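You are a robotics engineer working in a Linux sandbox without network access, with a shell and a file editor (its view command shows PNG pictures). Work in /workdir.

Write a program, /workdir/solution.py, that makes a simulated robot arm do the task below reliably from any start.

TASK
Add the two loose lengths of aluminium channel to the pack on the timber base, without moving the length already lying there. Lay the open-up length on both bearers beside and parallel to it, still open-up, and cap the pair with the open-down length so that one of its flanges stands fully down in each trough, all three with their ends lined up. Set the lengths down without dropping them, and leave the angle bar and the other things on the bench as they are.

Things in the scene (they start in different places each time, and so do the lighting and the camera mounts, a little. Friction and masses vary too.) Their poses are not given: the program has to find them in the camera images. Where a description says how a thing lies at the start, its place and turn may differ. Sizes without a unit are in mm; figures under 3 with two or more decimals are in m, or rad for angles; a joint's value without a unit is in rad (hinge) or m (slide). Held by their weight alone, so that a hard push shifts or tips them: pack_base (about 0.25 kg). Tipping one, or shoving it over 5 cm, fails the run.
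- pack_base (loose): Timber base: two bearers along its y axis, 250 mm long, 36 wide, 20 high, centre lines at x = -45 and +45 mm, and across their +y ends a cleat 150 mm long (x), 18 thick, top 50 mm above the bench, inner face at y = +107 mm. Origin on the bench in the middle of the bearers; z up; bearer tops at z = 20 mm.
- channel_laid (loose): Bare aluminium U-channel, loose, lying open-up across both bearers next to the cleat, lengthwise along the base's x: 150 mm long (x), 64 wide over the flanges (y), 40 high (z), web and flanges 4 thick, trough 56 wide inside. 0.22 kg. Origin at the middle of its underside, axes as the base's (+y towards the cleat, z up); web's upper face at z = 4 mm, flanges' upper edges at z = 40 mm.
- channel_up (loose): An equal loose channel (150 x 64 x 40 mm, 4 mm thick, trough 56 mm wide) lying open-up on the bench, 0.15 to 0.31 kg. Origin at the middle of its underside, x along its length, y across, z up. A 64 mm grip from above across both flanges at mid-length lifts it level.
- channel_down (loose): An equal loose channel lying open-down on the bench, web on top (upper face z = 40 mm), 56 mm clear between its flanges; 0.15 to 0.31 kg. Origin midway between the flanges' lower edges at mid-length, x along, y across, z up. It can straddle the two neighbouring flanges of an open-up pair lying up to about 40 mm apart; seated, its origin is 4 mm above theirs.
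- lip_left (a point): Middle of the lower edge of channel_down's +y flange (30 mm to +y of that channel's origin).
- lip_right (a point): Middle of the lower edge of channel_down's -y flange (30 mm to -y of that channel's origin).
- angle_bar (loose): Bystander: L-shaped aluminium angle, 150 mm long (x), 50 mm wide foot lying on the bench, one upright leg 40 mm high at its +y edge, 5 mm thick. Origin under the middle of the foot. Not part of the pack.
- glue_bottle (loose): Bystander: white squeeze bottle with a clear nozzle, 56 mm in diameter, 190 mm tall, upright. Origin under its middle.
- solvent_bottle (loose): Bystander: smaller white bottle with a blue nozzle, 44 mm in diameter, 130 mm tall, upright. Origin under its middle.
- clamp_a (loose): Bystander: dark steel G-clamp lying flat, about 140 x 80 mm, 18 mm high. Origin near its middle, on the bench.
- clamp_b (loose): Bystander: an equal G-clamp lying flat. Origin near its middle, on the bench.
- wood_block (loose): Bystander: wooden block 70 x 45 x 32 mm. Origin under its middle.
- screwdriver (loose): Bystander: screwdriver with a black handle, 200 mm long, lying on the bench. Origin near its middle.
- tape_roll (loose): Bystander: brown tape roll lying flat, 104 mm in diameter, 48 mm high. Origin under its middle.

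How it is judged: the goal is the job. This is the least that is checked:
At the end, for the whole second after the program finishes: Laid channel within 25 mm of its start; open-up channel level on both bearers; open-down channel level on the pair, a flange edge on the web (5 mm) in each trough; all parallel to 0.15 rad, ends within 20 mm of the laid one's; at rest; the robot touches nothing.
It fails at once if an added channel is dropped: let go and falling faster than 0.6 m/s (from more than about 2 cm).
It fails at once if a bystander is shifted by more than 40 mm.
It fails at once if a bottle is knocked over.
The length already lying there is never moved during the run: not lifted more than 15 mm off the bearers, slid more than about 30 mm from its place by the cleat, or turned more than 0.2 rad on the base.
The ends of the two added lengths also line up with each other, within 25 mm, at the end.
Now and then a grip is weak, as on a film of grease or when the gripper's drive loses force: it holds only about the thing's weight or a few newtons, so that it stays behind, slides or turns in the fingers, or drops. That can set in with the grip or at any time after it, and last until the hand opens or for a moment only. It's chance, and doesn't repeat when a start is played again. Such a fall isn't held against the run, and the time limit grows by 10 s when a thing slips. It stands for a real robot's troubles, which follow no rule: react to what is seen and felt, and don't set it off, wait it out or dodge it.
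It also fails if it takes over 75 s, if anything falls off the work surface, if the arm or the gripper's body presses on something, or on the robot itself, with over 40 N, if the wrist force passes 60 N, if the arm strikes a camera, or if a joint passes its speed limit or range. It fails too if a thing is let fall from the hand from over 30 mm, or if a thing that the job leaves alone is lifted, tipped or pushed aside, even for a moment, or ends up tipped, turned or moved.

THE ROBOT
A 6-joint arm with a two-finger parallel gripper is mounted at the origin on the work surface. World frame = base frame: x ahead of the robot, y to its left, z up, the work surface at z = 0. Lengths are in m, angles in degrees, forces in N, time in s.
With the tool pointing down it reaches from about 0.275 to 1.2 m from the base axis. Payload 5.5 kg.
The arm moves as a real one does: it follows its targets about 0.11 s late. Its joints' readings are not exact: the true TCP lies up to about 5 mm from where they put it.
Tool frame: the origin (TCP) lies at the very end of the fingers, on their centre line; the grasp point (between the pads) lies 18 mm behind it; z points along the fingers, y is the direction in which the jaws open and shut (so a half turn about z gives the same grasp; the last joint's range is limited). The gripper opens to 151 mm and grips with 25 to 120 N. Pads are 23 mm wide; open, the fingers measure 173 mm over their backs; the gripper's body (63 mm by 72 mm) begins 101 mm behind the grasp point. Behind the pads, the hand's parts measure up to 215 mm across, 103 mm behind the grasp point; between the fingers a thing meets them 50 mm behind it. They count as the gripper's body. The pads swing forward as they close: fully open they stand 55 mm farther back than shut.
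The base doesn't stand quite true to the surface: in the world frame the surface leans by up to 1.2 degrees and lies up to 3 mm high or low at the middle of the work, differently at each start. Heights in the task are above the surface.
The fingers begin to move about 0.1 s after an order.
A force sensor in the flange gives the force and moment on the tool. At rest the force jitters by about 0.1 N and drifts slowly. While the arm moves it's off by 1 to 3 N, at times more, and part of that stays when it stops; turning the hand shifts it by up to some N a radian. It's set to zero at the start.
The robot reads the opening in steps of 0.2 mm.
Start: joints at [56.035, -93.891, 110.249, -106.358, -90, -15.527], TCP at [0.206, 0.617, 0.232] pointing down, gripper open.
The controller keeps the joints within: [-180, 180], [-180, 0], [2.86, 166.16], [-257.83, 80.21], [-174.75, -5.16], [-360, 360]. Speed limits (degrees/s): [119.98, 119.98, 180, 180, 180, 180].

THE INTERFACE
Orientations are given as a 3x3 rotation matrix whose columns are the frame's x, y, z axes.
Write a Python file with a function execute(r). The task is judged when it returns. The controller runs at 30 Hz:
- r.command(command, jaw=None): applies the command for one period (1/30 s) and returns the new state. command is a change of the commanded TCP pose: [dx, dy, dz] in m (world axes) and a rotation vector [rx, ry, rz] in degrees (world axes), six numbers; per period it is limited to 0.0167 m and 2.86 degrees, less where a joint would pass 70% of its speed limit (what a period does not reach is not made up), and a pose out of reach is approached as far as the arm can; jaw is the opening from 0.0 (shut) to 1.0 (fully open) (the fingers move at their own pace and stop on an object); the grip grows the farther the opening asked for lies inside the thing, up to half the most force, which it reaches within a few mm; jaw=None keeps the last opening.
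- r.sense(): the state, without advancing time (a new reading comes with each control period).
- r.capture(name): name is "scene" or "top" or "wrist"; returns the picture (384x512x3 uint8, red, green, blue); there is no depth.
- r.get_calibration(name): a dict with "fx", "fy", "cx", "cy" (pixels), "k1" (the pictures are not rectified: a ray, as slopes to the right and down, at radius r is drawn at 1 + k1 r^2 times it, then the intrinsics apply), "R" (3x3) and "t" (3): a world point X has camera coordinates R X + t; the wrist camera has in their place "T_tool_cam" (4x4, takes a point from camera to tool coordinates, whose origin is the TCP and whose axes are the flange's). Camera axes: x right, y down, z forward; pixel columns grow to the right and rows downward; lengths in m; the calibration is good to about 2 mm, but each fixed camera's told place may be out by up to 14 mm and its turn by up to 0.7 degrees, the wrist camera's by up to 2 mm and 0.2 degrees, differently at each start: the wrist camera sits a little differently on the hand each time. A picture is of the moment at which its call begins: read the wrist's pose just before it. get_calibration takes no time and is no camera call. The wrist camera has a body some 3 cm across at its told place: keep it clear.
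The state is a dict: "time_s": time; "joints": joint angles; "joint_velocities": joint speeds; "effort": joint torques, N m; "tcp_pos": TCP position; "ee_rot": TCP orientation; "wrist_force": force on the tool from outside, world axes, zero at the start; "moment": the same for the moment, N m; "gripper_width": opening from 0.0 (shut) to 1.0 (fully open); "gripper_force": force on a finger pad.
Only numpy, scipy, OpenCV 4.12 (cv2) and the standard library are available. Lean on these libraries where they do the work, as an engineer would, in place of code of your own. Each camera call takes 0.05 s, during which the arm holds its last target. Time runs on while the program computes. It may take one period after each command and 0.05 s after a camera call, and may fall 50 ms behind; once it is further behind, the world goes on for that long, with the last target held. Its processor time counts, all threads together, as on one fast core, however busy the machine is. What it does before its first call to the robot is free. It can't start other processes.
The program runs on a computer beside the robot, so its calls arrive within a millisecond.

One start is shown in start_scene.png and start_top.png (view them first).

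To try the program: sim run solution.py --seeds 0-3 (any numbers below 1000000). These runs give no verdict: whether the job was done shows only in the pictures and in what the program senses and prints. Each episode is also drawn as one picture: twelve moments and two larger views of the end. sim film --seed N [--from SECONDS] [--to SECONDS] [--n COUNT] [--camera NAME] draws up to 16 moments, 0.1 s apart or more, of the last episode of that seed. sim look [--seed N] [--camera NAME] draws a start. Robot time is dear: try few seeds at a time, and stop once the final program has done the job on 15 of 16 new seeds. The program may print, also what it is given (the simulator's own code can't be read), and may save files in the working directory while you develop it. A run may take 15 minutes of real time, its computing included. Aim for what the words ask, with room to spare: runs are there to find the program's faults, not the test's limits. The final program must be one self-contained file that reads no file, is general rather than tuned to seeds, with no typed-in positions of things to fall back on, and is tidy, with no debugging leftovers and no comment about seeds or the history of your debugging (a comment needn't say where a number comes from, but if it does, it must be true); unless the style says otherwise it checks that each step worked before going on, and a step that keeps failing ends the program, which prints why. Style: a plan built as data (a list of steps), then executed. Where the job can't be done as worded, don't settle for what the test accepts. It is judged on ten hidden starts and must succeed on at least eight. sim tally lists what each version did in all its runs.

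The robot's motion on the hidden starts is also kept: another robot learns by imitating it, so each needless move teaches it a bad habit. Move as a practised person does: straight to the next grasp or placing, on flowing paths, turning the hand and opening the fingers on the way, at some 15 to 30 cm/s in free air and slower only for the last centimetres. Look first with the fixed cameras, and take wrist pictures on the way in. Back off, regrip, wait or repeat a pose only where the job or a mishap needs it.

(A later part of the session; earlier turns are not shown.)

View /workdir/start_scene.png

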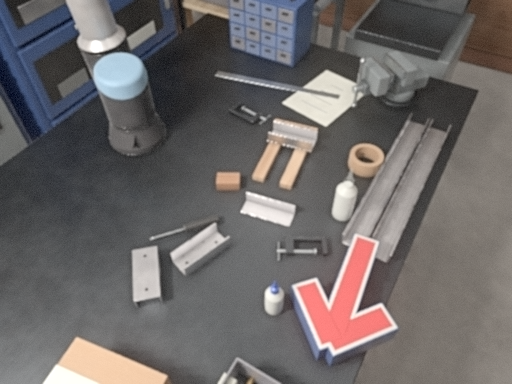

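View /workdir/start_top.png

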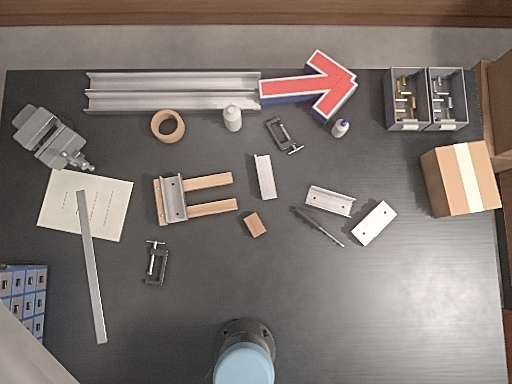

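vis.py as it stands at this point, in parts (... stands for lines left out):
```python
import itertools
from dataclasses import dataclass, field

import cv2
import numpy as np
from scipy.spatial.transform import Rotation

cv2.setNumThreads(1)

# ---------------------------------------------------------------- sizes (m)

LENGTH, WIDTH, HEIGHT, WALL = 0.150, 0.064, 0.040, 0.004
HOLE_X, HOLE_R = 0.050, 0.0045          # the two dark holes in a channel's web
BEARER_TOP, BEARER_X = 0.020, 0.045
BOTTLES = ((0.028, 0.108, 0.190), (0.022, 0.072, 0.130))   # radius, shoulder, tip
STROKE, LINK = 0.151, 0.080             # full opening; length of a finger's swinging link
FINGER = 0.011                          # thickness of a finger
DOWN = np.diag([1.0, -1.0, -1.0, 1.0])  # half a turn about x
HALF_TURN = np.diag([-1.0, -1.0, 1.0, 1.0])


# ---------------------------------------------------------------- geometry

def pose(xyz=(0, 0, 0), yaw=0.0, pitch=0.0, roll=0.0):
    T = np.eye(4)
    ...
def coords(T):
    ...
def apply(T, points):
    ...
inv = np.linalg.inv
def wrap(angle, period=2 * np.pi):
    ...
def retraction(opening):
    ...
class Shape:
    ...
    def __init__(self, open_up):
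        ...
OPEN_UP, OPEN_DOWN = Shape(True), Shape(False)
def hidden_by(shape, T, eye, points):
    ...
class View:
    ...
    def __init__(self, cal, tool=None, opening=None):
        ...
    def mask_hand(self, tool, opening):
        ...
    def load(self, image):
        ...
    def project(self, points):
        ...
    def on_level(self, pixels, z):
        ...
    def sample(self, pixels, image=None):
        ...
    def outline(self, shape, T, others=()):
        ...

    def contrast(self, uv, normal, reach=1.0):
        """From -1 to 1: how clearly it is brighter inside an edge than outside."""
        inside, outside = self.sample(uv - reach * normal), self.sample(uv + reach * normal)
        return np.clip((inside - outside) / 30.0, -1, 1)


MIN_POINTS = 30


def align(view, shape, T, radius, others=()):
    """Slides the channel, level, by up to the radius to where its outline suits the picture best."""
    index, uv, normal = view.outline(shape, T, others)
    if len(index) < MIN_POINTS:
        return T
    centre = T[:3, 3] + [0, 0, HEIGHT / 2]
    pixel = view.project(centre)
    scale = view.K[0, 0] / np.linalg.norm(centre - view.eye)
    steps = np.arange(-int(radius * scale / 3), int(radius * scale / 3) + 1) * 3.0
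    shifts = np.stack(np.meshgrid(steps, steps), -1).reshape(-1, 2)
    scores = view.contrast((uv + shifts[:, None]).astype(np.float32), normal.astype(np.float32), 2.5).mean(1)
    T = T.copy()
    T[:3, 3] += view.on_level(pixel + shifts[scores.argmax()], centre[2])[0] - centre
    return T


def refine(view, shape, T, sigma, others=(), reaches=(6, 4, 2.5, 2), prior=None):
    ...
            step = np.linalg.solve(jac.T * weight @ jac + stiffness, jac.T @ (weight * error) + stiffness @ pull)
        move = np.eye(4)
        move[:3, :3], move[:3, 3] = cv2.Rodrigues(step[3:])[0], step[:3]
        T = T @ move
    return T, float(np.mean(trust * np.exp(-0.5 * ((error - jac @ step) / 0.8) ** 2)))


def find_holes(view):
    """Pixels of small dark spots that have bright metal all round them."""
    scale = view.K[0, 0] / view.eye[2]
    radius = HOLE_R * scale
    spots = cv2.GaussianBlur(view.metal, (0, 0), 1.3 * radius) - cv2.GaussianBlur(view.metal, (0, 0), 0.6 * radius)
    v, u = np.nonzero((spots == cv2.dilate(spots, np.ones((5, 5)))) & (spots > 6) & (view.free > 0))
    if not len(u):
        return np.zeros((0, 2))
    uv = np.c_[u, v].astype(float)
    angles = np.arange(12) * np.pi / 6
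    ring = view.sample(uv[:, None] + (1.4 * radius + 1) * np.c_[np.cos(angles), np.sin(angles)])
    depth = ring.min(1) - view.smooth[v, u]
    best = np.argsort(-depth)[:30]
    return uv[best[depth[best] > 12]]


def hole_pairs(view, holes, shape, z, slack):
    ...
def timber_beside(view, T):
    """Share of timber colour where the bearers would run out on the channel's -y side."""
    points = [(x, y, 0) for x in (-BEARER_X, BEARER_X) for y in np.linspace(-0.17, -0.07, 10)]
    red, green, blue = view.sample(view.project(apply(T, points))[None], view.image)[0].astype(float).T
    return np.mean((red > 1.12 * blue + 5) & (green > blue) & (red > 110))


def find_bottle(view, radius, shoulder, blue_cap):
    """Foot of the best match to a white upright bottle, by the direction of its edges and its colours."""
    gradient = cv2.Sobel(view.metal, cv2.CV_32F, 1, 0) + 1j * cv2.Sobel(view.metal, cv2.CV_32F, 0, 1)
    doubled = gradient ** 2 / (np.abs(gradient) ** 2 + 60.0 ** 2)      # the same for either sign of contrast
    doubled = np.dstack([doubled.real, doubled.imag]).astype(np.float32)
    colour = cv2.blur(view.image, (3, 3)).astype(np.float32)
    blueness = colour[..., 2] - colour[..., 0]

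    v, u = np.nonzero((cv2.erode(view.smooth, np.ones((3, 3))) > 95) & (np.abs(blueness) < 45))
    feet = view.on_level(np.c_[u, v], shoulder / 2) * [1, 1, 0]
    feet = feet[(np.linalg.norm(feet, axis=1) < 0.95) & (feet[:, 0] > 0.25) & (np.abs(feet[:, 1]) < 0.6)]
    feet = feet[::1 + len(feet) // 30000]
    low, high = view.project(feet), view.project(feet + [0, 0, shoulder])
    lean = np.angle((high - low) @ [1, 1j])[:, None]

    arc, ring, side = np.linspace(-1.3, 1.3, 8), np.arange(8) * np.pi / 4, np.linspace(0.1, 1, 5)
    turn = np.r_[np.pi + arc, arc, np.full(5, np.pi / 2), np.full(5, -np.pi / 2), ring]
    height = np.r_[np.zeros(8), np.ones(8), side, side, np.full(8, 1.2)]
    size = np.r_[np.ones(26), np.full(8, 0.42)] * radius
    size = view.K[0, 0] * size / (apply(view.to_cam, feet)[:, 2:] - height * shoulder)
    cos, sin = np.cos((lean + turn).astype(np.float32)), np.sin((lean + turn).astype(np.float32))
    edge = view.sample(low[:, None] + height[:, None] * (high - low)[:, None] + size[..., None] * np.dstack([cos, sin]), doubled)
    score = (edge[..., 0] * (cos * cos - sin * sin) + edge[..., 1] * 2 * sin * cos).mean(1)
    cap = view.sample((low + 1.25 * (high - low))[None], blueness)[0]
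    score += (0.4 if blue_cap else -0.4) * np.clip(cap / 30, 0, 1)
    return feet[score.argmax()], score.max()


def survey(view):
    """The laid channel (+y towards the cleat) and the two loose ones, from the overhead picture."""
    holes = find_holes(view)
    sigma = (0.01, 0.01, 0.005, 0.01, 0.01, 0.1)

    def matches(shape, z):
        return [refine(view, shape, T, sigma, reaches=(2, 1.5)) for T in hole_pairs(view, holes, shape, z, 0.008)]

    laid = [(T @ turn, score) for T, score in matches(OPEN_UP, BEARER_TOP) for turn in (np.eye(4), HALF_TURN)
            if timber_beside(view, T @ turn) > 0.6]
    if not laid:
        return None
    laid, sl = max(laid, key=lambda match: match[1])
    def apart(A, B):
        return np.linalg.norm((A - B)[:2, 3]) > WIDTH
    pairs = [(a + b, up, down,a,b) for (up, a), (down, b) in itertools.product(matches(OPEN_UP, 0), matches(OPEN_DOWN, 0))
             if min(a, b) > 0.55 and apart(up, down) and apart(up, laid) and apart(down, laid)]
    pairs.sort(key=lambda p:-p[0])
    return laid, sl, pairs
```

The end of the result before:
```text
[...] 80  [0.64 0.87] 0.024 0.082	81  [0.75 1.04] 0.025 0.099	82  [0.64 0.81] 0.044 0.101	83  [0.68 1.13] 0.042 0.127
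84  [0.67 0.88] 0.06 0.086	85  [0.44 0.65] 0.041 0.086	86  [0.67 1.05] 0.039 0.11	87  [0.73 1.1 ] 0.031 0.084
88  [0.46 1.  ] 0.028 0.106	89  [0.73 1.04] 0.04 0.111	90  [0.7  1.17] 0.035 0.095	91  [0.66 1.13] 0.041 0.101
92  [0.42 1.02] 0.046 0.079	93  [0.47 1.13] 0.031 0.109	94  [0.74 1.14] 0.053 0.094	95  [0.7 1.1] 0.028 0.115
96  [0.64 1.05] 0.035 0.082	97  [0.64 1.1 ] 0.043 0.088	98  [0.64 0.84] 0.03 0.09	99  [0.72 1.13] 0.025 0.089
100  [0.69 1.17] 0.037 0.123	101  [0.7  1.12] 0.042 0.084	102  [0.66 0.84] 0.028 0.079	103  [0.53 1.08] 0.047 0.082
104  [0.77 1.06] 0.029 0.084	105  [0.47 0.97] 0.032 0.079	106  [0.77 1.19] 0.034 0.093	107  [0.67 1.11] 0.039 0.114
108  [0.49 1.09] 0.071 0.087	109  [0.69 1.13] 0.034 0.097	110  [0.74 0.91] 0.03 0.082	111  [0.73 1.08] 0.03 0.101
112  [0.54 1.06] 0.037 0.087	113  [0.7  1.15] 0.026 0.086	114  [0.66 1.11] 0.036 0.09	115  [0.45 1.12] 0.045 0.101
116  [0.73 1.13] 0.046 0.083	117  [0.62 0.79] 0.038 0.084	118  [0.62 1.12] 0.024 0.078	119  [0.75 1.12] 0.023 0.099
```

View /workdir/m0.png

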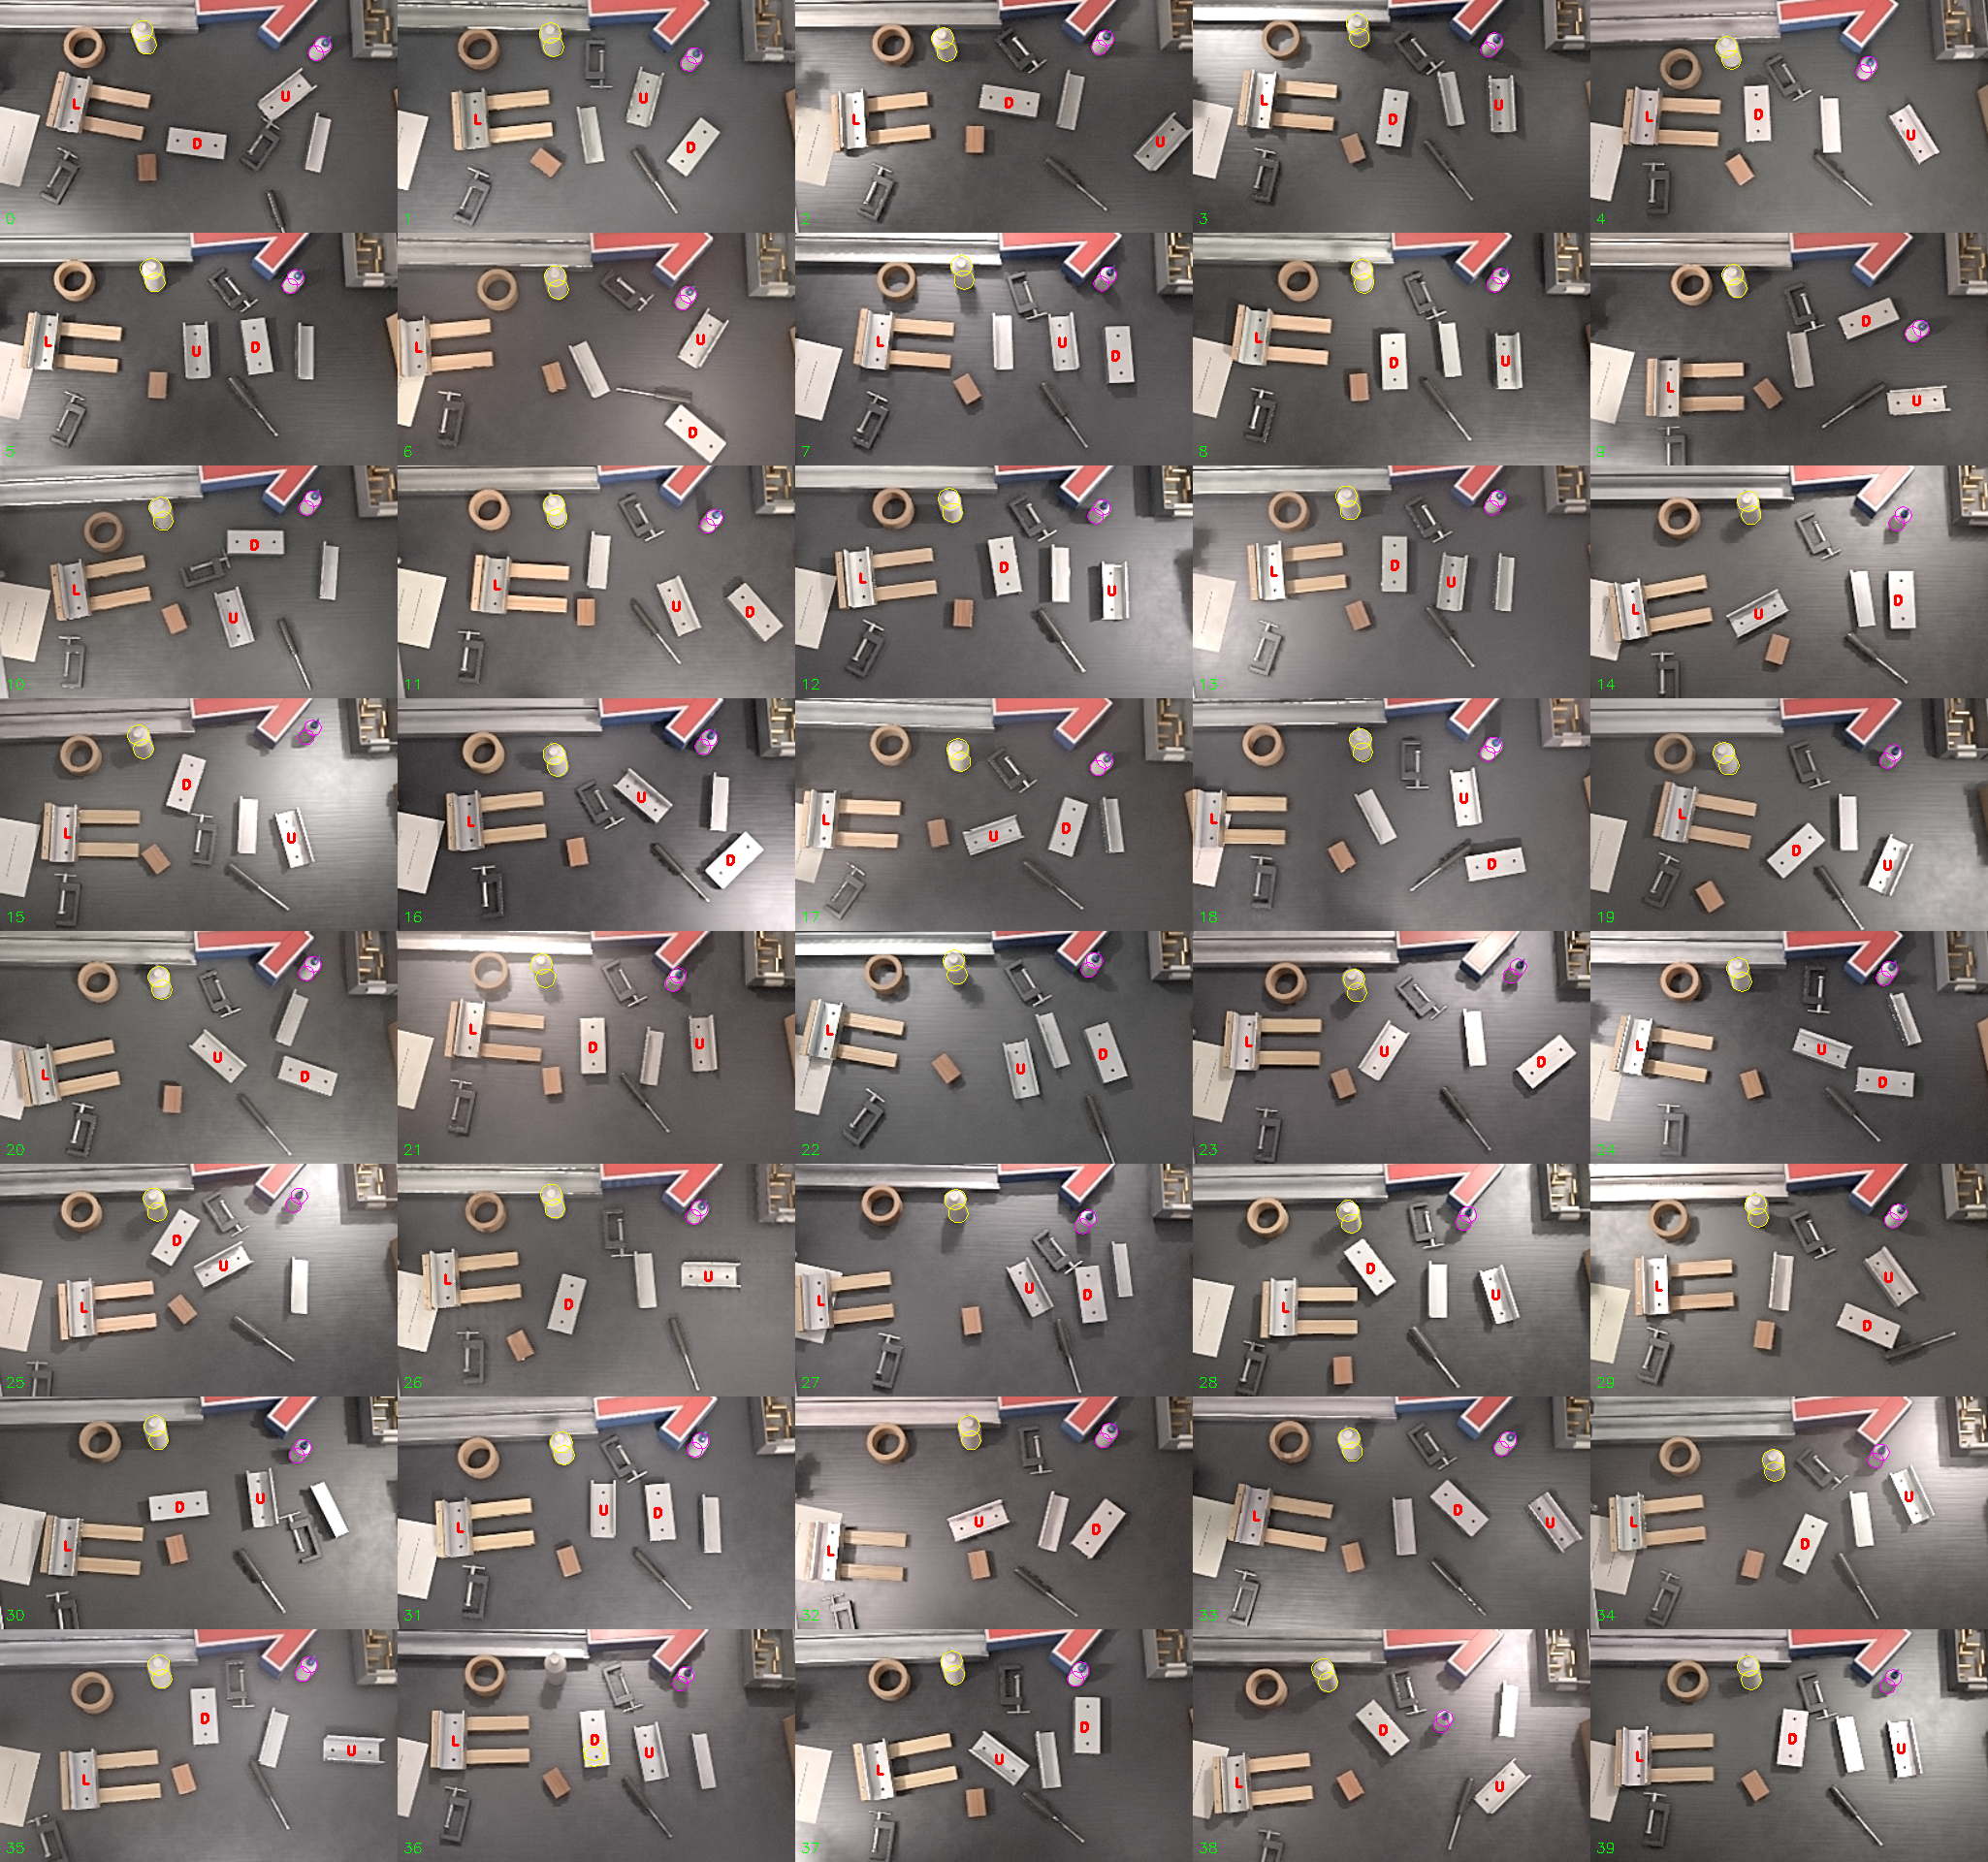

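```bash
cd /workdir; python3 - <<'E'
s=open('vis.py').read()
head='''"""Adds two lengths of aluminium channel to the pack on the timber base.

The overhead camera finds the channels and the bottles. On the way in, wrist pictures correct the
channels' poses by fitting their outlines. The hand's path is a sum of overlapping smooth moves, so
corrections blend in without a stop. The job itself is the list of steps in PLAN.
"""
'''
s=head+s[:s.index('def survey')]
s=s.replace("from dataclasses import dataclass, field","from collections import Counter, deque\nfrom dataclasses import dataclass\nfrom typing import Callable, NamedTuple")
s=s.replace("BOTTLES = ((0.028, 0.108, 0.190), (0.022, 0.072, 0.130))   # radius, shoulder, tip\n","BOTTLES = ((0.028, 0.108, 0.190, False),    # radius, shoulder height, full height, blue cap\n           (0.022, 0.072, 0.130, True))\n")
s=s.replace('''DOWN = np.diag''','''
GAP = 0.026                             # left between the open-up pair: room for a finger
TIP_HEIGHT = 0.012                      # of the fingertips above a gripped channel's lower edge
APPROACH_OPENING, GRIP_OPENING, RELEASE_OPENING = 0.082, 0.057, 0.074
CARRY_HEIGHT = 0.085                    # of a carried channel's lower edge above the bench
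TRAVEL_HEIGHT = 0.130                   # of the empty hand above the bench
HOVER = 0.050                           # the hand is lined up this far above a grasp or a seat
CREEP = 0.003                           # the last of a descent, made at CREEP_SPEED

# ---------------------------------------------------------------- speeds (m/s, rad/s), times (s), limits

PERIOD, CAPTURE_TIME = 1 / 30, 0.05
TRAVEL_SPEED, LIFT_SPEED, ENTRY_SPEED, FEEL_SPEED, CREEP_SPEED = 0.26, 0.17, 0.09, 0.012, 0.007
TURN_SPEED = 1.15
RAMP, TRAVEL_RAMP = 0.3, 0.45
TOUCH_FORCE = 5.0                       # N
GOOD_FIT, MIN_POINTS = 0.65, 25
MAX_TILT = 0.6                          # rad, of the hand
MAX_MISHAPS = 4                         # with one channel

DOWN = np.diag''')
s=s.replace("MIN_POINTS = 30\n\n\n","")
s=s.replace("2.5).mean(1)\n","2.5).mean(1)\n    scores -= 0.05 * np.linalg.norm(shifts, axis=1) / (radius * scale)\n")
s=s.replace("def find_bottle(view, radius, shoulder, blue_cap):","def find_bottle(view, radius, shoulder, blue_cap, channels):")
s=s.replace("    feet = feet[::1 + len","    for T in channels:\n        feet = feet[(np.abs(apply(inv(T), feet)[:, :2]) > [LENGTH / 2 + 0.015, WIDTH / 2 + 0.015]).any(1)]\n    feet = feet[::1 + len")
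s=s.replace("60.0 ** 2","45.0 ** 2")
s=s.replace("    return feet[score.argmax()], score.max()","    return feet[score.argmax()] if score.max() > 0.35 else None")
s=s.replace("""def find_holes(view):
    \"\"\"Pixels of small dark spots that have bright metal all round them.\"\"\"
    scale = view.K[0, 0] / view.eye[2]
    radius = HOLE_R * scale
""","""def find_holes(view):
    \"\"\"Pixels of small dark spots that have bright metal all round them.\"\"\"
    radius = HOLE_R * view.K[0, 0] / (view.eye[2] - HEIGHT)
""")
s+='''def apart(A, B, distance=WIDTH):
    return np.linalg.norm((A - B)[:2, 3]) > distance


def find_channels(view):
    """Poses of the laid channel (+y towards the cleat), the open-up and the open-down one."""
    holes = find_holes(view)

    def matches(shape, z):
        fits = (refine(view, shape, T, (0.01, 0.01, 0.004, 0.005, 0.005, 0.1), reaches=(2, 1.5))
                for T in hole_pairs(view, holes, shape, z, 0.008))
        return [fit for fit in fits if fit[1] > 0.5]

    on_base = [(T @ turn, score) for T, score in matches(OPEN_UP, BEARER_TOP) for turn in (np.eye(4), HALF_TURN)
               if timber_beside(view, T @ turn) > 0.6]
    if not on_base:
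        raise Mishap("no channel is to be seen on the timber base")
    laid = max(on_base, key=lambda fit: fit[1])[0]
    pairs = [(a + b, up, down) for (up, a), (down, b) in itertools.product(matches(OPEN_UP, 0), matches(OPEN_DOWN, 0))
             if apart(up, down) and apart(up, laid) and apart(down, laid)]
    if not pairs:
        raise Mishap("the two loose channels are not both to be seen")
    return (laid, *max(pairs, key=lambda pair: pair[0])[1:])


def find_fallen(view, shape, bench, others):
    """Best fit for a channel that lies anywhere in the picture, perhaps propped on something."""
    holes = find_holes(view)
    starts = []
    for z in bench + np.array([0.0, 0.02, 0.04, 0.06]):
        for T in hole_pairs(view, holes, shape, z, 0.008):
            if all(apart(T, other_T, 0.012) for _, other_T in others) and all(apart(T, S, 0.012) for S in starts):
                starts.append(T)
    middle = pose((0, 0, shape.hole_z))
    best = None, 0.0
    for pitch, roll in sorted(itertools.product((0, -0.25, 0.25), (0, -0.3, 0.3, -0.6, 0.6)), key=np.linalg.norm):
        for T in starts[:8]:
            T = align(view, shape, T @ middle @ pose(pitch=pitch, roll=roll) @ inv(middle), 0.008)
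            T, score = refine(view, shape, T, (0.02, 0.02, 0.03, 0.2, 0.2, 0.2), reaches=(8, 6, 4, 2.5, 2))
            if score > best[1] and T[2, 3] > bench - 0.012 and all(np.linalg.norm((T - S)[:3, 3]) > 0.012 for _, S in others):
                best = T, score
        if best[1] > 0.88:
            break
    return best


# ---------------------------------------------------------------- motion

class Mishap(Exception):
    """A step did not work, but another try may."""


class Impossible(Exception):
    """The job cannot be finished from here."""


class Move(NamedTuple):
    """A change of the hand's six coordinates at even speed over the span, its start and stop eased over the ramp."""
    change: np.ndarray
    start: float
    span: float
    ramp: float = RAMP

    @property
    def end(self):
        return self.start + self.span + self.ramp

    def at(self, t):
        def eased(t):
            u = np.clip(t / self.ramp, 0, 1)
            return self.ramp * (u ** 3 - u ** 4 / 2) + np.maximum(t - self.ramp, 0)
        t = np.asarray(t)[..., None] - self.start
        return self.change * (eased(t) - eased(t - self.span)) / self.span


def vertical(dz, start, speed, ramp=RAMP):
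    return Move(np.array([0, 0, dz, 0, 0, 0]), start, max(abs(dz) / speed, 0.01), ramp)


class Hand:
    """Follows a sum of moves. Its frame is the tool's turned z up, so that a level hand has no pitch or roll."""

    def __init__(self, r):
        self.r = r
        self.state = r.sense()
        self.commanded = self.pose
        self.origin = coords(self.commanded)
        self.moves = []
        self.now = 0.0
        self.sent_at = self.state["time_s"] - PERIOD
        self.opening = STROKE
        self.forces = deque([0.0], maxlen=12)

    @property
    def pose(self):
        T = np.eye(4)
        T[:3, :3], T[:3, 3] = self.state["ee_rot"], self.state["tcp_pos"]
        return T @ DOWN

    @property
    def width(self):
        return self.state["gripper_width"] * STROKE

    @property
    def goal(self):
        return self.origin + sum(move.change for move in self.moves)

    @property
    def end(self):
        return max([self.now] + [move.end for move in self.moves])

    @property
    def slowing(self):
        """When the last of the present moves begins to slow: a move started then carries its speed on."""
        return max([self.now] + [move.end - move.ramp for move in self.moves])

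    @property
    def touching(self):
        return self.forces[-1] - np.median(self.forces) > TOUCH_FORCE

    def path(self, t, extra=()):
        return self.origin + sum((move.at(t) for move in (*self.moves, *extra)), np.zeros(np.shape(t) + (6,)))

    def step(self, lead=0.0):
        """Runs one control period."""
        self.now += np.clip(self.state["time_s"] - self.sent_at, PERIOD, PERIOD + CAPTURE_TIME)
        self.sent_at = self.state["time_s"]
        self.origin = self.origin + sum(move.change for move in self.moves if move.end <= self.now)
        self.moves = [move for move in self.moves if move.end > self.now]
        q = self.path(self.now + lead)
        shift = q[:3] - self.commanded[:3, 3]
        turn = Rotation.from_matrix(pose(q[:3], *q[3:])[:3, :3] @ self.commanded[:3, :3].T).as_rotvec(degrees=True)
        x, y = self.commanded[:2, 3]
        last_joint = turn[2] - np.degrees((x * shift[1] - y * shift[0]) / (x * x + y * y))
        share = 1 / max(1, np.linalg.norm(shift) / 0.015, np.linalg.norm(turn) / 2.8, abs(last_joint) / 3.7)
        self.commanded[:3, 3] += share * shift
        self.commanded[:3, :3] = Rotation.from_rotvec(share * turn, degrees=True).as_matrix() @ self.commanded[:3, :3]
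        self.state = self.r.command(np.r_[share * shift, share * turn], self.opening / STROKE)
        self.forces.append(self.state["wrist_force"][2])

    def run_until(self, t):
        while self.now < t:
            self.step()

    def capture(self, name):
        """A picture and the hand's pose at it. The step before runs ahead to bridge the pause."""
        self.step(lead=CAPTURE_TIME / 2)
        T, image = self.pose, self.r.capture(name)
        self.state = self.r.sense()
        return T, image

    def brake(self, ramp=0.25):
        q = self.path(self.now)
        last = Move((q - self.path(self.now - 0.01)) / 0.01 * ramp, self.now - ramp, ramp, ramp)
        self.origin, self.moves = q - last.at(self.now), [last]

    def stop_at_contact(self):
        """Takes the target, which runs ahead of the arm, back up to where the arm is."""
        self.origin, self.moves = self.path(self.now), []
        self.origin[2] = self.pose[2, 3] + 0.0003

    def coords_for(self, T):
        """The coordinates of a pose, with the yaw counted on from the present goal."""
        q, yaw = coords(T), self.goal[3]
        q[3] = yaw + wrap(q[3] - yaw)
        q[4:] = np.clip(q[4:], -MAX_TILT, MAX_TILT)
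        return q

    def steer(self, T):
        """Blends in the change that makes the present moves end at this pose."""
        change = self.coords_for(T) - self.goal
        span = max(np.linalg.norm(change[:3]) / 0.10, np.linalg.norm(change[3:]) / 0.6, 0.01)
        self.moves.append(Move(change, self.now, span))

    def turn_needed(self, T):
        """The turn to a pose; endless if that would wind the last joint up too far."""
        q = self.coords_for(T)
        return abs(q[3] - self.goal[3]) if abs(np.arctan2(q[1], q[0]) - q[3]) < 1.6 * np.pi else np.inf


def bottle_clearance(path, bottles, grip=None):
    """Least distance from the bottles of the hand, and the channel in it, at each point of a path."""
    h = (APPROACH_OPENING if grip is None else WIDTH) / 2
    parts = [(0, 0.012, h + FINGER, 0.007),     # middle in x, half length, half width, lower face: fingers,
             (0, 0.024, h + 0.033, 0.060),      # links,
             (0, 0.040, 0.050, 0.110),          # body,
             (0.07, 0.045, 0.030, 0.195)]       # camera
    if grip is not None:
        parts.append((grip[0, 3], LENGTH / 2, WIDTH / 2, grip[2, 3]))
    least = np.full(len(path), np.inf)
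    for foot, radius, shoulder, height in bottles:
        offset = ((foot[:2] - path[:, :2]) @ [1, 1j]) * np.exp(-1j * path[:, 3])
        for (x, half_x, half_y, low), (r, top) in itertools.product(parts, ((radius, shoulder + 0.015), (0.013, height))):
            beside = np.hypot(np.maximum(np.abs(offset.real - x) - half_x, 0), np.maximum(np.abs(offset.imag) - half_y, 0))
            least = np.minimum(least, np.maximum(beside - r, path[:, 2] + low - foot[2] - top))
    return least


def travel(hand, target, height, bottles, grip=None):
    """Starts the shortest flowing path to the target pose, at the height or above, that keeps clear of the bottles."""
    start, end = hand.goal, hand.coords_for(target)
    change = (end - start) * [1, 1, 0, 1, 1, 1]
    distance = np.linalg.norm(change[:2])
    sideways = np.array([-change[1], change[0], 0, 0, 0, 0]) / max(distance, 1e-6)
    height = max(height, start[2], end[2]) if distance > 0.03 else max(start[2], end[2])
    wanted = min(0.03, bottle_clearance(np.array([start, end]), bottles, grip).min() - 0.002)

    def route(bend, over, turn_delay):
        rise = vertical(height + over - start[2], hand.slowing, LIFT_SPEED)
        too_low = max(min(height + over, start[2] + over + HOVER) - hand.path(hand.now)[2] - 0.04, 0)
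        leave = hand.now + too_low / LIFT_SPEED
        span = max(np.hypot(distance, 2 * bend) / TRAVEL_SPEED,
                   np.linalg.norm(change[3:]) / TURN_SPEED + turn_delay, 0.05)
        moves = [rise, Move(change * [1, 1, 0, 0, 0, 0], leave, span, TRAVEL_RAMP),
                 Move(change * [0, 0, 0, 1, 1, 1], leave + turn_delay, span - turn_delay, TRAVEL_RAMP),
                 Move(bend * sideways, leave, span / 2, TRAVEL_RAMP),
                 Move(-bend * sideways, leave + span / 2, span / 2, TRAVEL_RAMP)]
        sink = vertical(end[2] - height - over, 0, LIFT_SPEED)
        arrive = leave + span + TRAVEL_RAMP - RAMP
        return moves + [sink._replace(start=max(arrive - sink.span + over / LIFT_SPEED, hand.now))]

    best, most = None, -np.inf
    for option in sorted(itertools.product((0, -0.04, 0.04, -0.08, 0.08, -0.13, 0.13), (0, 0.07, 0.14), (0, 0.5)),
                         key=lambda option: abs(option[0]) + 2 * option[1] + 0.06 * option[2]):
        moves = route(*option)
        path = hand.path(np.linspace(hand.now, max(move.end for move in moves), 50), moves)
        if option[0] and np.linalg.norm(path[:, :2], axis=1).min() < 0.33:
            continue
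        clearance = bottle_clearance(path, bottles, grip).min()
        if clearance > most:
            best, most = moves, clearance
        if clearance >= wanted:
            break
    hand.moves += [move for move in best if move.change.any()]


# ---------------------------------------------------------------- the job

@dataclass
class Channel:
    shape: Shape
    pose: np.ndarray
    close_up: bool = False          # its pose comes from a wrist picture
    grip: np.ndarray = None         # its pose in the hand's frame, while it is held
    fell: bool = False              # it lies where it fell, perhaps against other things
    failed_grasps: int = 0
    placed: bool = False


class Job:
    """What is known of the scene, and the steps that act on it."""

    def __init__(self, r):
        self.hand = Hand(r)
        self.home = self.hand.pose
        self.cal = {name: r.get_calibration(name) for name in ("top", "wrist")}
        self.channels = {}
        self.bottles = []

    # -- seeing

    @property
    def bench(self):
        return self.channels["laid"].pose[2, 3] - BEARER_TOP

    def wrist_view(self, T):
        return View(self.cal["wrist"], T @ DOWN, self.hand.width)

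    def others(self, name, T):
        """The other channels' shapes and poses while the hand is at T."""
        return [(c.shape, c.pose if c.grip is None else T @ c.grip) for key, c in self.channels.items() if key != name]

    def points_in_sight(self, name, view=None, T=None):
        """How much of a channel's outline the wrist camera can see; none counts without one of its holes."""
        if view is None:
            T = self.hand.pose
            view = self.wrist_view(T)
        channel = self.channels[name]
        index = view.outline(channel.shape, channel.pose, self.others(name, T))[0]
        return len(index) if channel.shape.on_hole[index].sum() >= 6 else 0

    def look(self, *names):
        """Takes a wrist picture and corrects the poses of these channels. Returns the names of those found."""
        T, image = self.hand.capture("wrist")
        view = self.wrist_view(T).load(image)
        return {name for name in names
                if (self.track if self.channels[name].grip is None else self.track_held)(name, view, T)}

    def track(self, name, view, T):
        channel, others = self.channels[name], self.others(name, T)
        if self.points_in_sight(name, view, T) < MIN_POINTS:
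            return False
        radius, doubt, tilt = (0.012, 0.003, 0.006) if channel.close_up else (0.040, 0.010, 0.015)
        found = align(view, channel.shape, channel.pose, radius, others)
        found, score = refine(view, channel.shape, found, (0.01, 0.01, doubt, tilt, tilt, 0.05), others)
        if score < GOOD_FIT:
            return False
        if not channel.close_up:
            self.correct_survey(channel, found)
        channel.pose, channel.close_up = found, True
        return True

    def correct_survey(self, channel, found):
        """The overhead camera's error at one channel holds for the things around it as well."""
        shift = (found - channel.pose)[:3, 3]
        for other in self.channels.values():
            if not other.close_up:
                other.pose = pose(shift) @ other.pose
        for foot, *_ in self.bottles:
            foot += shift

    def track_held(self, name, view, T):
        """Between flat pads a channel can only slide, or turn about the jaws' axis."""
        channel, sigma = self.channels[name], (0.01, 0.003, 0.01, 0.004, 0.1, 0.01)
        found, score = refine(view, channel.shape, T @ channel.grip, sigma)
        pads = pose((0, 0, 0.02))
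        for pitch, drop in itertools.product((0, -0.15, 0.15, -0.3, 0.3, -0.5, 0.5), (0.005, 0.018)):
            if score > 0.8:
                break
            start = T @ pose((0, 0, -drop)) @ pads @ pose(pitch=pitch) @ inv(pads) @ channel.grip
            fit = refine(view, channel.shape, align(view, channel.shape, start, 0.012), sigma, reaches=(10, 8, 5, 3, 2))
            if fit[1] > score:
                found, score = fit
            self.hand.step()
        if score > GOOD_FIT:
            channel.grip = inv(T) @ found
        return score > GOOD_FIT

    # -- where things belong

    def seat(self, name):
        laid, up = self.channels["laid"].pose, self.channels["up"].pose
        if name == "up":
            return laid @ pose((0, -WIDTH - GAP, 0))
        x, y, z, yaw = coords(inv(laid) @ up)[:4]
        return laid @ pose((x / 2, y / 2, z / 2 + WALL), wrap(yaw, np.pi) / 2)

    def in_place(self, name):
        x, y, z, yaw, pitch, roll = coords(inv(self.seat(name)) @ self.channels[name].pose)
        across = -0.012 < y < GAP + 0.003 if name == "up" else abs(y) < 0.024
        return across and abs(x) < 0.010 and abs(z) < 0.004 and max(abs(wrap(yaw, np.pi)), abs(pitch), abs(roll)) < 0.06

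    def grasp_for(self, channel):
        """The hand's pose on the channel, in its frame: mid-length, unless a bottle or a failed try speaks against it."""
        turn = min((np.eye(4), HALF_TURN), key=lambda turn: self.hand.turn_needed(channel.pose @ turn))
        offsets = (0, 0.01, -0.01, 0.02, -0.02, 0.03, -0.03)
        if channel.failed_grasps:
            offsets = np.roll((0, 0.035, -0.035), -channel.failed_grasps)
        grasps = [pose((x, 0, TIP_HEIGHT - retraction(WIDTH))) @ turn for x in offsets]
        room = bottle_clearance(np.array([coords(channel.pose @ grasp) for grasp in grasps]), self.bottles)
        return grasps[np.minimum(room, 0.015).argmax()]

    # -- steps

    def survey(self, _):
        view = View(self.cal["top"]).load(self.hand.r.capture("top"))
        poses = find_channels(view)
        self.channels = {name: Channel(shape, T)
                         for name, shape, T in zip(("laid", "up", "down"), (OPEN_UP, OPEN_UP, OPEN_DOWN), poses)}
        for radius, shoulder, height, blue_cap in BOTTLES:
            foot = find_bottle(view, radius, shoulder, blue_cap, poses)
            if foot is not None:
                self.bottles.append((foot, radius, shoulder, height))

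    def reach(self, name):
        """Brings the open fingers down astride the channel, correcting their aim on the way."""
        hand, channel = self.hand, self.channels[name]
        grasp, above = self.grasp_for(channel), pose((0, 0, HOVER))
        travel(hand, channel.pose @ above @ grasp, self.bench + TRAVEL_HEIGHT, self.bottles)
        arrival, next_look, early_look_due = hand.slowing, hand.now, True
        while hand.now < arrival - 2 * PERIOD:
            hand.step()
            if hand.pose[2, 3] > self.bench + BEARER_TOP + HEIGHT + 0.005:
                hand.opening = APPROACH_OPENING
            if not next_look < hand.now < arrival - 0.3:
                continue
            if early_look_due and not apart(hand.pose, channel.pose, 0.15) and self.points_in_sight(name) > 55:
                early_look_due = name not in self.look(name)
            elif not self.channels["laid"].close_up and self.points_in_sight("laid") > 80:
                self.look("laid")
            else:
                continue
            hand.steer(channel.pose @ above @ grasp)
            next_look = hand.now + 0.3
        hand.opening = APPROACH_OPENING
        if not any(self.look(name) for _ in range(3)):
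            raise Mishap("it is not where it was last seen")
        self.line_up(channel.pose @ above @ grasp)
        self.enter(channel, -HOVER * channel.pose[:3, 2])

    def line_up(self, T):
        """Steers to the pose; a change too big to blend into the descent is finished first."""
        hand = self.hand
        change = hand.coords_for(T) - hand.goal
        hand.steer(T)
        if np.linalg.norm(change[:3]) > 0.006 or np.linalg.norm(change[3:]) > 0.06:
            hand.run_until(hand.end - RAMP / 2)

    def enter(self, channel, way):
        """The last of the reach. Around a fallen channel the room is unknown, so the fingers feel their way."""
        hand = self.hand
        speed = FEEL_SPEED if channel.fell else ENTRY_SPEED
        hand.moves.append(Move(np.r_[way, 0, 0, 0], hand.slowing, np.linalg.norm(way) / speed))
        while hand.now < hand.end - 0.08:
            hand.step()
            if hand.touching and (channel.fell or hand.forces[-1] - np.median(hand.forces) > 2 * TOUCH_FORCE):
                short = hand.pose[2, 3] - hand.goal[2]
                hand.stop_at_contact()
                if short > 0.010:
                    channel.failed_grasps += 1
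                    raise Mishap("a finger came down on something")
                hand.moves.append(vertical(0.006, hand.now, ENTRY_SPEED))
                return hand.run_until(hand.end)

    def grip(self, name):
        hand, channel = self.hand, self.channels[name]
        hand.opening = GRIP_OPENING
        deadline = hand.now + 0.8
        while hand.state["gripper_force"] < 30 or hand.width > WIDTH + 0.003:
            if hand.now > deadline:
                channel.failed_grasps += abs(hand.width - WIDTH) > 0.003
                raise Mishap("the fingers have no firm hold of it")
            hand.step()
        x, _, z, yaw, pitch, _ = coords(inv(hand.pose) @ channel.pose)
        channel.grip = pose((x, 0, z), np.pi * round(yaw / np.pi), pitch)

    def carry_step(self, channel):
        self.hand.step()
        if self.hand.width < WIDTH - 0.004:
            channel.pose, channel.grip = self.hand.pose @ channel.grip, None
            raise Mishap("it slipped out of the fingers")

    def lift(self, name):
        """Starts the lift and sees that the channel comes along; one that slides is put back to be gripped anew."""
        hand, channel = self.hand, self.channels[name]
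        gripped, start = channel.grip, hand.pose[2, 3]
        rise = max(self.bench + CARRY_HEIGHT - channel.pose[2, 3], HOVER)
        hand.moves.append(vertical(rise, hand.now, LIFT_SPEED))
        while hand.pose[2, 3] < start + 0.018:
            self.carry_step(channel)
        self.look(name)
        slip = coords(inv(gripped) @ channel.grip)
        if abs(slip[2]) > 0.006 or abs(slip[4]) > 0.1:
            hand.brake()
            self.set_down(name, lambda: channel.pose)
            raise Mishap("it slid in the fingers")

    def hand_over(self, channel, seat, height=0.0):
        """The hand's pose that holds the channel at the height above the seat, the nearer way round."""
        return min((pose((0, 0, height)) @ seat @ turn @ inv(channel.grip) for turn in (np.eye(4), HALF_TURN)),
                   key=self.hand.turn_needed)

    def carry(self, name):
        """Takes the channel to above its seat, measuring it against the pack on the way."""
        hand, channel = self.hand, self.channels[name]
        watched = (name, "laid") if name == "up" else (name, "laid", "up")
        travel(hand, self.hand_over(channel, self.seat(name), HOVER),
               self.bench + CARRY_HEIGHT - channel.grip[2, 3], self.bottles, channel.grip)
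        arrival = hand.slowing
        for moment in (arrival - 0.55, arrival - 2 * PERIOD):
            while hand.now < moment:
                self.carry_step(channel)
            self.look(*watched)
            hand.steer(self.hand_over(channel, self.seat(name), HOVER)) if moment < arrival - 0.1 else None
        if not self.channels["laid"].close_up:
            self.look(*watched)
        if not self.channels["laid"].close_up or (name == "down" and not self.in_place("up")):
            self.set_down(name, lambda: channel.pose)
            raise Impossible("the pack is not as it should be to take this channel")
        self.line_up(self.hand_over(channel, self.seat(name), HOVER))

    def set_down(self, name, seat):
        """Lowers the channel until the seat is felt to bear it, then lets go."""
        hand, channel = self.hand, self.channels[name]
        for _ in range(3):
            target = self.hand_over(channel, seat())
            hand.steer(pose((0, 0, hand.goal[2] - target[2, 3])) @ target)
            start = max(hand.now, hand.slowing - 0.01)
            fast = vertical(target[2, 3] + CREEP - hand.goal[2], start, ENTRY_SPEED)
            hand.moves += [fast, vertical(-CREEP - 0.004, start + fast.span, CREEP_SPEED)]
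            while hand.now < hand.end and not (hand.touching and hand.pose[2, 3] < target[2, 3] + HOVER - 0.008):
                self.carry_step(channel)
            hand.stop_at_contact()
            if hand.pose[2, 3] < target[2, 3] + 0.005:
                break
            hand.moves.append(vertical(0.012, hand.now, ENTRY_SPEED))
            hand.run_until(hand.end)
            self.look(*self.channels)
        else:
            raise Impossible("something keeps it from coming down on its seat")
        channel.pose = hand.pose @ channel.grip
        channel.pose[2, 3] = max(channel.pose[2, 3], seat()[2, 3])
        channel.grip, channel.fell, channel.failed_grasps = None, False, 0
        hand.opening = RELEASE_OPENING
        deadline = hand.now + 1.0
        while hand.width < WIDTH + 0.005:
            if hand.now > deadline:
                raise Impossible("the fingers do not open")
            hand.step()

    def place(self, name):
        self.set_down(name, lambda: self.seat(name))

    def withdraw(self, name):
        """Starts the fingers up out of the pack and sees that the channel lies as it should."""
        hand = self.hand
        start = hand.pose[2, 3]
        hand.moves.append(vertical(self.bench + TRAVEL_HEIGHT - hand.goal[2], hand.now, LIFT_SPEED))
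        while hand.pose[2, 3] < start + 0.018:
            hand.step()
        if not any(name in self.look(*self.channels) for _ in range(3)) or not self.in_place(name):
            raise Mishap("it does not lie as it should")
        self.channels[name].placed = True

    # -- mishaps

    def recover(self, name):
        """Stops, opens the hand and finds the channel again: from here, from higher up, then from overhead."""
        hand, channel = self.hand, self.channels[name]
        hand.brake()
        hand.opening = max(hand.opening, RELEASE_OPENING)
        hand.run_until(hand.end + 0.15)
        last = channel.pose
        if name not in self.look(name):
            channel.fell = True
            hand.moves.append(vertical(max(self.bench + TRAVEL_HEIGHT - hand.goal[2], 0), hand.now, LIFT_SPEED))
            yaw = hand.goal[3]
            lookout = pose((*last[:2, 3], self.bench + 0.22), yaw) @ pose((-0.05, 0, 0))
            for viewpoint, camera in ((lookout, "wrist"), (self.home, "top")):
                travel(hand, viewpoint, viewpoint[2, 3], self.bottles)
                hand.run_until(hand.end)
                if self.search(name, camera):
                    break
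            else:
                raise Impossible("it is not to be found lying the right way up")
        elif hand.goal[2] < channel.pose[2, 3] + HOVER:
            hand.moves.append(vertical(channel.pose[2, 3] + HOVER - hand.goal[2], hand.now, ENTRY_SPEED))
        channel.placed = self.in_place(name)

    def search(self, name, camera):
        channel = self.channels[name]
        T, image = self.hand.capture(camera)
        view = (self.wrist_view(T) if camera == "wrist" else View(self.cal[camera])).load(image)
        if camera == "wrist":
            channel.pose = pose((0, 0, -1))
            for other in self.channels.keys() - {name}:
                self.track(other, view, T)
        found, score = find_fallen(view, channel.shape, self.bench, self.others(name, T))
        flipped = find_fallen(view, OPEN_UP if channel.shape is OPEN_DOWN else OPEN_DOWN, self.bench, self.others(name, T))
        if score < max(GOOD_FIT, flipped[1]):
            return False
        channel.pose, channel.close_up = found, camera == "wrist"
        return True


class Step(NamedTuple):
    action: Callable
    channel: str = None


PLAN = [Step(Job.survey)] + [Step(action, channel) for channel in ("up", "down")
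                             for action in (Job.reach, Job.grip, Job.lift, Job.carry, Job.place, Job.withdraw)]


def run_plan(job, plan):
    """Runs the steps in turn. After a mishap it goes back to the first step for that channel."""
    mishaps, index = Counter(), 0
    while index < len(plan):
        action, name = plan[index]
        try:
            if name is None or not job.channels[name].placed:
                action(job, name)
            index += 1
        except Mishap as mishap:
            print(f"{action.__name__} {name or ''}: {mishap}")
            mishaps[name] += 1
            if mishaps[name] > MAX_MISHAPS:
                raise Impossible(f"step '{action.__name__}' keeps failing: {mishap}")
            if name is not None:
                job.recover(name)
            index = [step.channel for step in plan].index(name)


def execute(r):
    job = Job(r)
    try:
        run_plan(job, PLAN)
        print("Done: both channels lie in the pack.")
    except Impossible as reason:
        print(f"Stopped: {reason}.")
        job.hand.brake()
    job.hand.run_until(job.hand.end + 0.1)
'''
open('solution.py','w').write(s)
E
cat > harness.txt <<'E'

# ======== development harness
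import pickle, os, time
np.set_printoptions(precision=1,suppress=True,linewidth=170)
def _show(T):
    c=coords(T); return np.r_[c[:3]*1e3,np.degrees(c[3:])]
class _Proxy:
    def __init__(s,r): s.r=r; s.log=[]; s.shots=[]; s.until=-1; s.jaw=None; s.hook=None
    def sense(s): return s.r.sense()
    def get_calibration(s,n): return s.r.get_calibration(n)
    def capture(s,n):
        st=s.r.sense(); im=s.r.capture(n); s.shots.append([n,st,im,[]]); return im
    def command(s,c,jaw=None):
        t=s.r.sense()['time_s']
        if s.hook: s.hook(s,t)
        if t<s.until: jaw=s.jaw
        st=s.r.command(c,jaw); s.log.append((np.array(c),jaw,st,_J[0].hand.commanded.copy())); return st
_J=[None]; _last=[0]
_refine=refine
def refine(*a,**k):
    o=_refine(*a,**k); _last[0]=o[1]; return o
def _wrap_track(fn):
    def f(self,name,view,T):
        _last[0]=-1; n=self.points_in_sight(name,view,T) if self.channels[name].grip is None else 0
        ok=fn(self,name,view,T); c=self.channels[name]
        if _last[0]>=0 and (VERBOSE or not ok or _last[0]<.8): print('   %.2f'%self.hand.state['time_s'],fn.__name__,name,ok,n,'%.2f'%_last[0],_show(c.pose if c.grip is None else c.grip),'hand',_show(T)[:4])
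        if ok: self.hand.r.shots[-1][3].append((c.shape is OPEN_UP,c.pose if c.grip is None else T@c.grip))
        return ok
    return f
Job.track=_wrap_track(Job.track); Job.track_held=_wrap_track(Job.track_held)
_stop=Hand.stop_at_contact
def _s(self):
    print('   contact %.2f dF %.1f above plan %.1f'%(self.state['time_s'],self.forces[-1]-np.median(self.forces),(self.pose[2,3]-self.goal[2])*1e3-4)); _stop(self)
Hand.stop_at_contact=_s
_ff=find_fallen
def find_fallen(*a):
    t=time.process_time(); o=_ff(*a); print('   fallen',a[1] is OPEN_UP,o[0] is not None and _show(o[0]),round(o[1],2),round(time.process_time()-t,2)); return o
def _w(a):
    def f(job,name):
        _J[0]=job; P=job.hand.r; P.phase=(a.__name__,name,job.hand.state['time_s'])
        if VERBOSE: print('%.2f'%job.hand.state['time_s'],a.__name__,name)
        a(job,name)
        if a.__name__=='survey' and VERBOSE: print([_show(c.pose) for c in job.channels.values()],[b[0]*1e3 for b in job.bottles])
    f.__name__=a.__name__; return f
PLAN=[Step(_w(s.action),s.channel) for s in PLAN]
_execute=execute
def execute(r):
    P=_Proxy(r); P.hook=FAULT
    try: _execute(P)
    finally:
        job=_J[0]; L=job.channels['laid'].pose
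        for n in('up','down'): print(' rel',n,_show(inv(L)@job.channels[n].pose))
        q=np.array([coords(l[3]) for l in P.log])
        print(' bottles',len(job.bottles),'hand clearance %.0f'%(bottle_clearance(q,job.bottles).min()*1e3),'residual',_show(inv(job.hand.pose)@job.hand.commanded))
        f='data/run%03d.pk'%len(os.listdir('data')); print(' ',f)
        pickle.dump(dict(log=P.log,shots=P.shots,cal=job.cal),open(f,'wb'))
E
cat > mk.sh <<'E'
#!/bin/bash
# usage: mk.sh VERBOSE [faultfile]
{ cat solution.py; echo "VERBOSE=$1"; echo "FAULT=None"; [ -n "$2" ] && cat $2; cat harness.txt; } > dev.py
E
chmod +x mk.sh; ./mk.sh 1; sim run dev.py --seeds 0
```

```text
seed 0: ran (17.55 s, 0.1 s of it while the program computed)
  peaks (forces smoothed over 0.04 s; joint_speed as a share of its limit): {'wrist_N': 11.66, 'joint_speed': 0.35}
  printed:
    0.00 survey None
    [array([575.9, 269.8,  21.2, -10. ,  -0. ,   0. ]), array([ 604.3, -306.1,    1.4,  128.1,    0. ,    0. ]), array([469.3, -61. ,   1.7,  82.3,  -0. ,  -0. ])] [array([755.8,  81.6,   0. ]), array([ 732.1, -398. ,    0. ])]
    0.00 reach up
       2.00 track laid True 84 0.91 [570.8 264.3  30.   -9.   -0.   -0. ] hand [363.  252.9 232.1  93.9]
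       4.15 track up True 65 0.94 [ 603.4 -310.7    1.9  128.7    0.1    0.1] hand [ 579.6 -265.9  110.8  125.3]
    5.15 grip up
    5.38 lift up
       5.83 track_held up True 0 0.89 [ 0.5 -0.9 -6.2 -0.   0.9  0. ] hand [ 603.  -310.4   32.3  128.7]
    5.83 carry up
       7.42 track_held up True 0 0.88 [ 0.5 -0.9 -6.3 -0.   0.4  0. ] hand [574.   -2.4 101.  155.6]
       7.90 track_held up True 0 0.92 [ 0.2 -1.  -6.6 -0.   0.4  0. ] hand [562.  122.5 101.  166.5]
       7.90 track laid True 69 0.82 [572.1 265.5  27.6  -8.9   0.   -0. ] hand [562.  122.5 101.  166.5]
    7.90 place up
       contact 9.13 dF 5.2 above plan -0.4
    9.30 withdraw up
       9.75 track laid True 54 0.94 [572.  266.6  26.4  -9.    0.   -0.1] hand [558.1 175.6  59.4 171.1]
       9.75 track up True 58 0.88 [558.2 176.3  26.4 171.3   0.1   0. ] hand [558.1 175.6  59.4 171.1]
    9.75 reach down
       10.80 track down True 52 0.97 [467.9 -65.5   5.2  82.7   0.1  -0. ] hand [518.3  68.2 137.7 131.6]
       11.35 track down True 49 0.96 [466.4 -66.3   4.6  82.8   0.1  -0. ] hand [481.5 -30.  106.9  95.8]
    12.12 grip down
    12.35 lift down
       12.80 track_held down True 0 0.93 [ 0.2 -1.  -6.5  0.2  0.   0. ] hand [466.  -66.   35.1  82.8]
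    12.80 carry down
       13.82 track_held down True 0 0.91 [ 0.2 -1.1 -6.2  0.4  0.3  0. ] hand [514.9  74.9  97.7 126.2]
       13.82 track up True 80 0.95 [557.6 174.2  25.9 171.2   0.1   0. ] hand [514.9  74.9  97.7 126.2]
       14.30 track_held down True 0 0.92 [-0.7 -1.2 -5.3  0.5  1.3  0. ] hand [550.2 177.   97.1 157.8]
       14.30 track laid True 71 0.92 [572.4 265.9  26.4  -8.9  -0.   -0.1] hand [550.2 177.   97.1 157.8]
    14.30 place down
       contact 15.10 dF 10.4 above plan 3.5
    15.27 withdraw down
       15.72 track laid True 37 0.96 [572.3 266.9  26.2  -8.8  -0.   -0. ] hand [564.  218.9  64.6 170.6]
       15.72 track up True 37 0.95 [558.4 176.   25.8 171.1   0.2   0. ] hand [564.  218.9  64.6 170.6]
       15.72 track down True 49 0.69 [565.  219.6  30.  170.6   0.    0.1] hand [564.  218.9  64.6 170.6]
    Done: both channels lie in the pack.
     rel up [  0.2 -91.9  -0.5 180.    0.1  -0. ]
     rel down [  0.1 -47.8   3.8 179.4   0.    0. ]
     bottles 2 hand clearance 89 residual [ 0.2  0.1  0.  -0.  -0.   0. ]
      data/run001.pk
seed 0 drawn, picture: /workdir/pics/film_2_0.png
1 run
```

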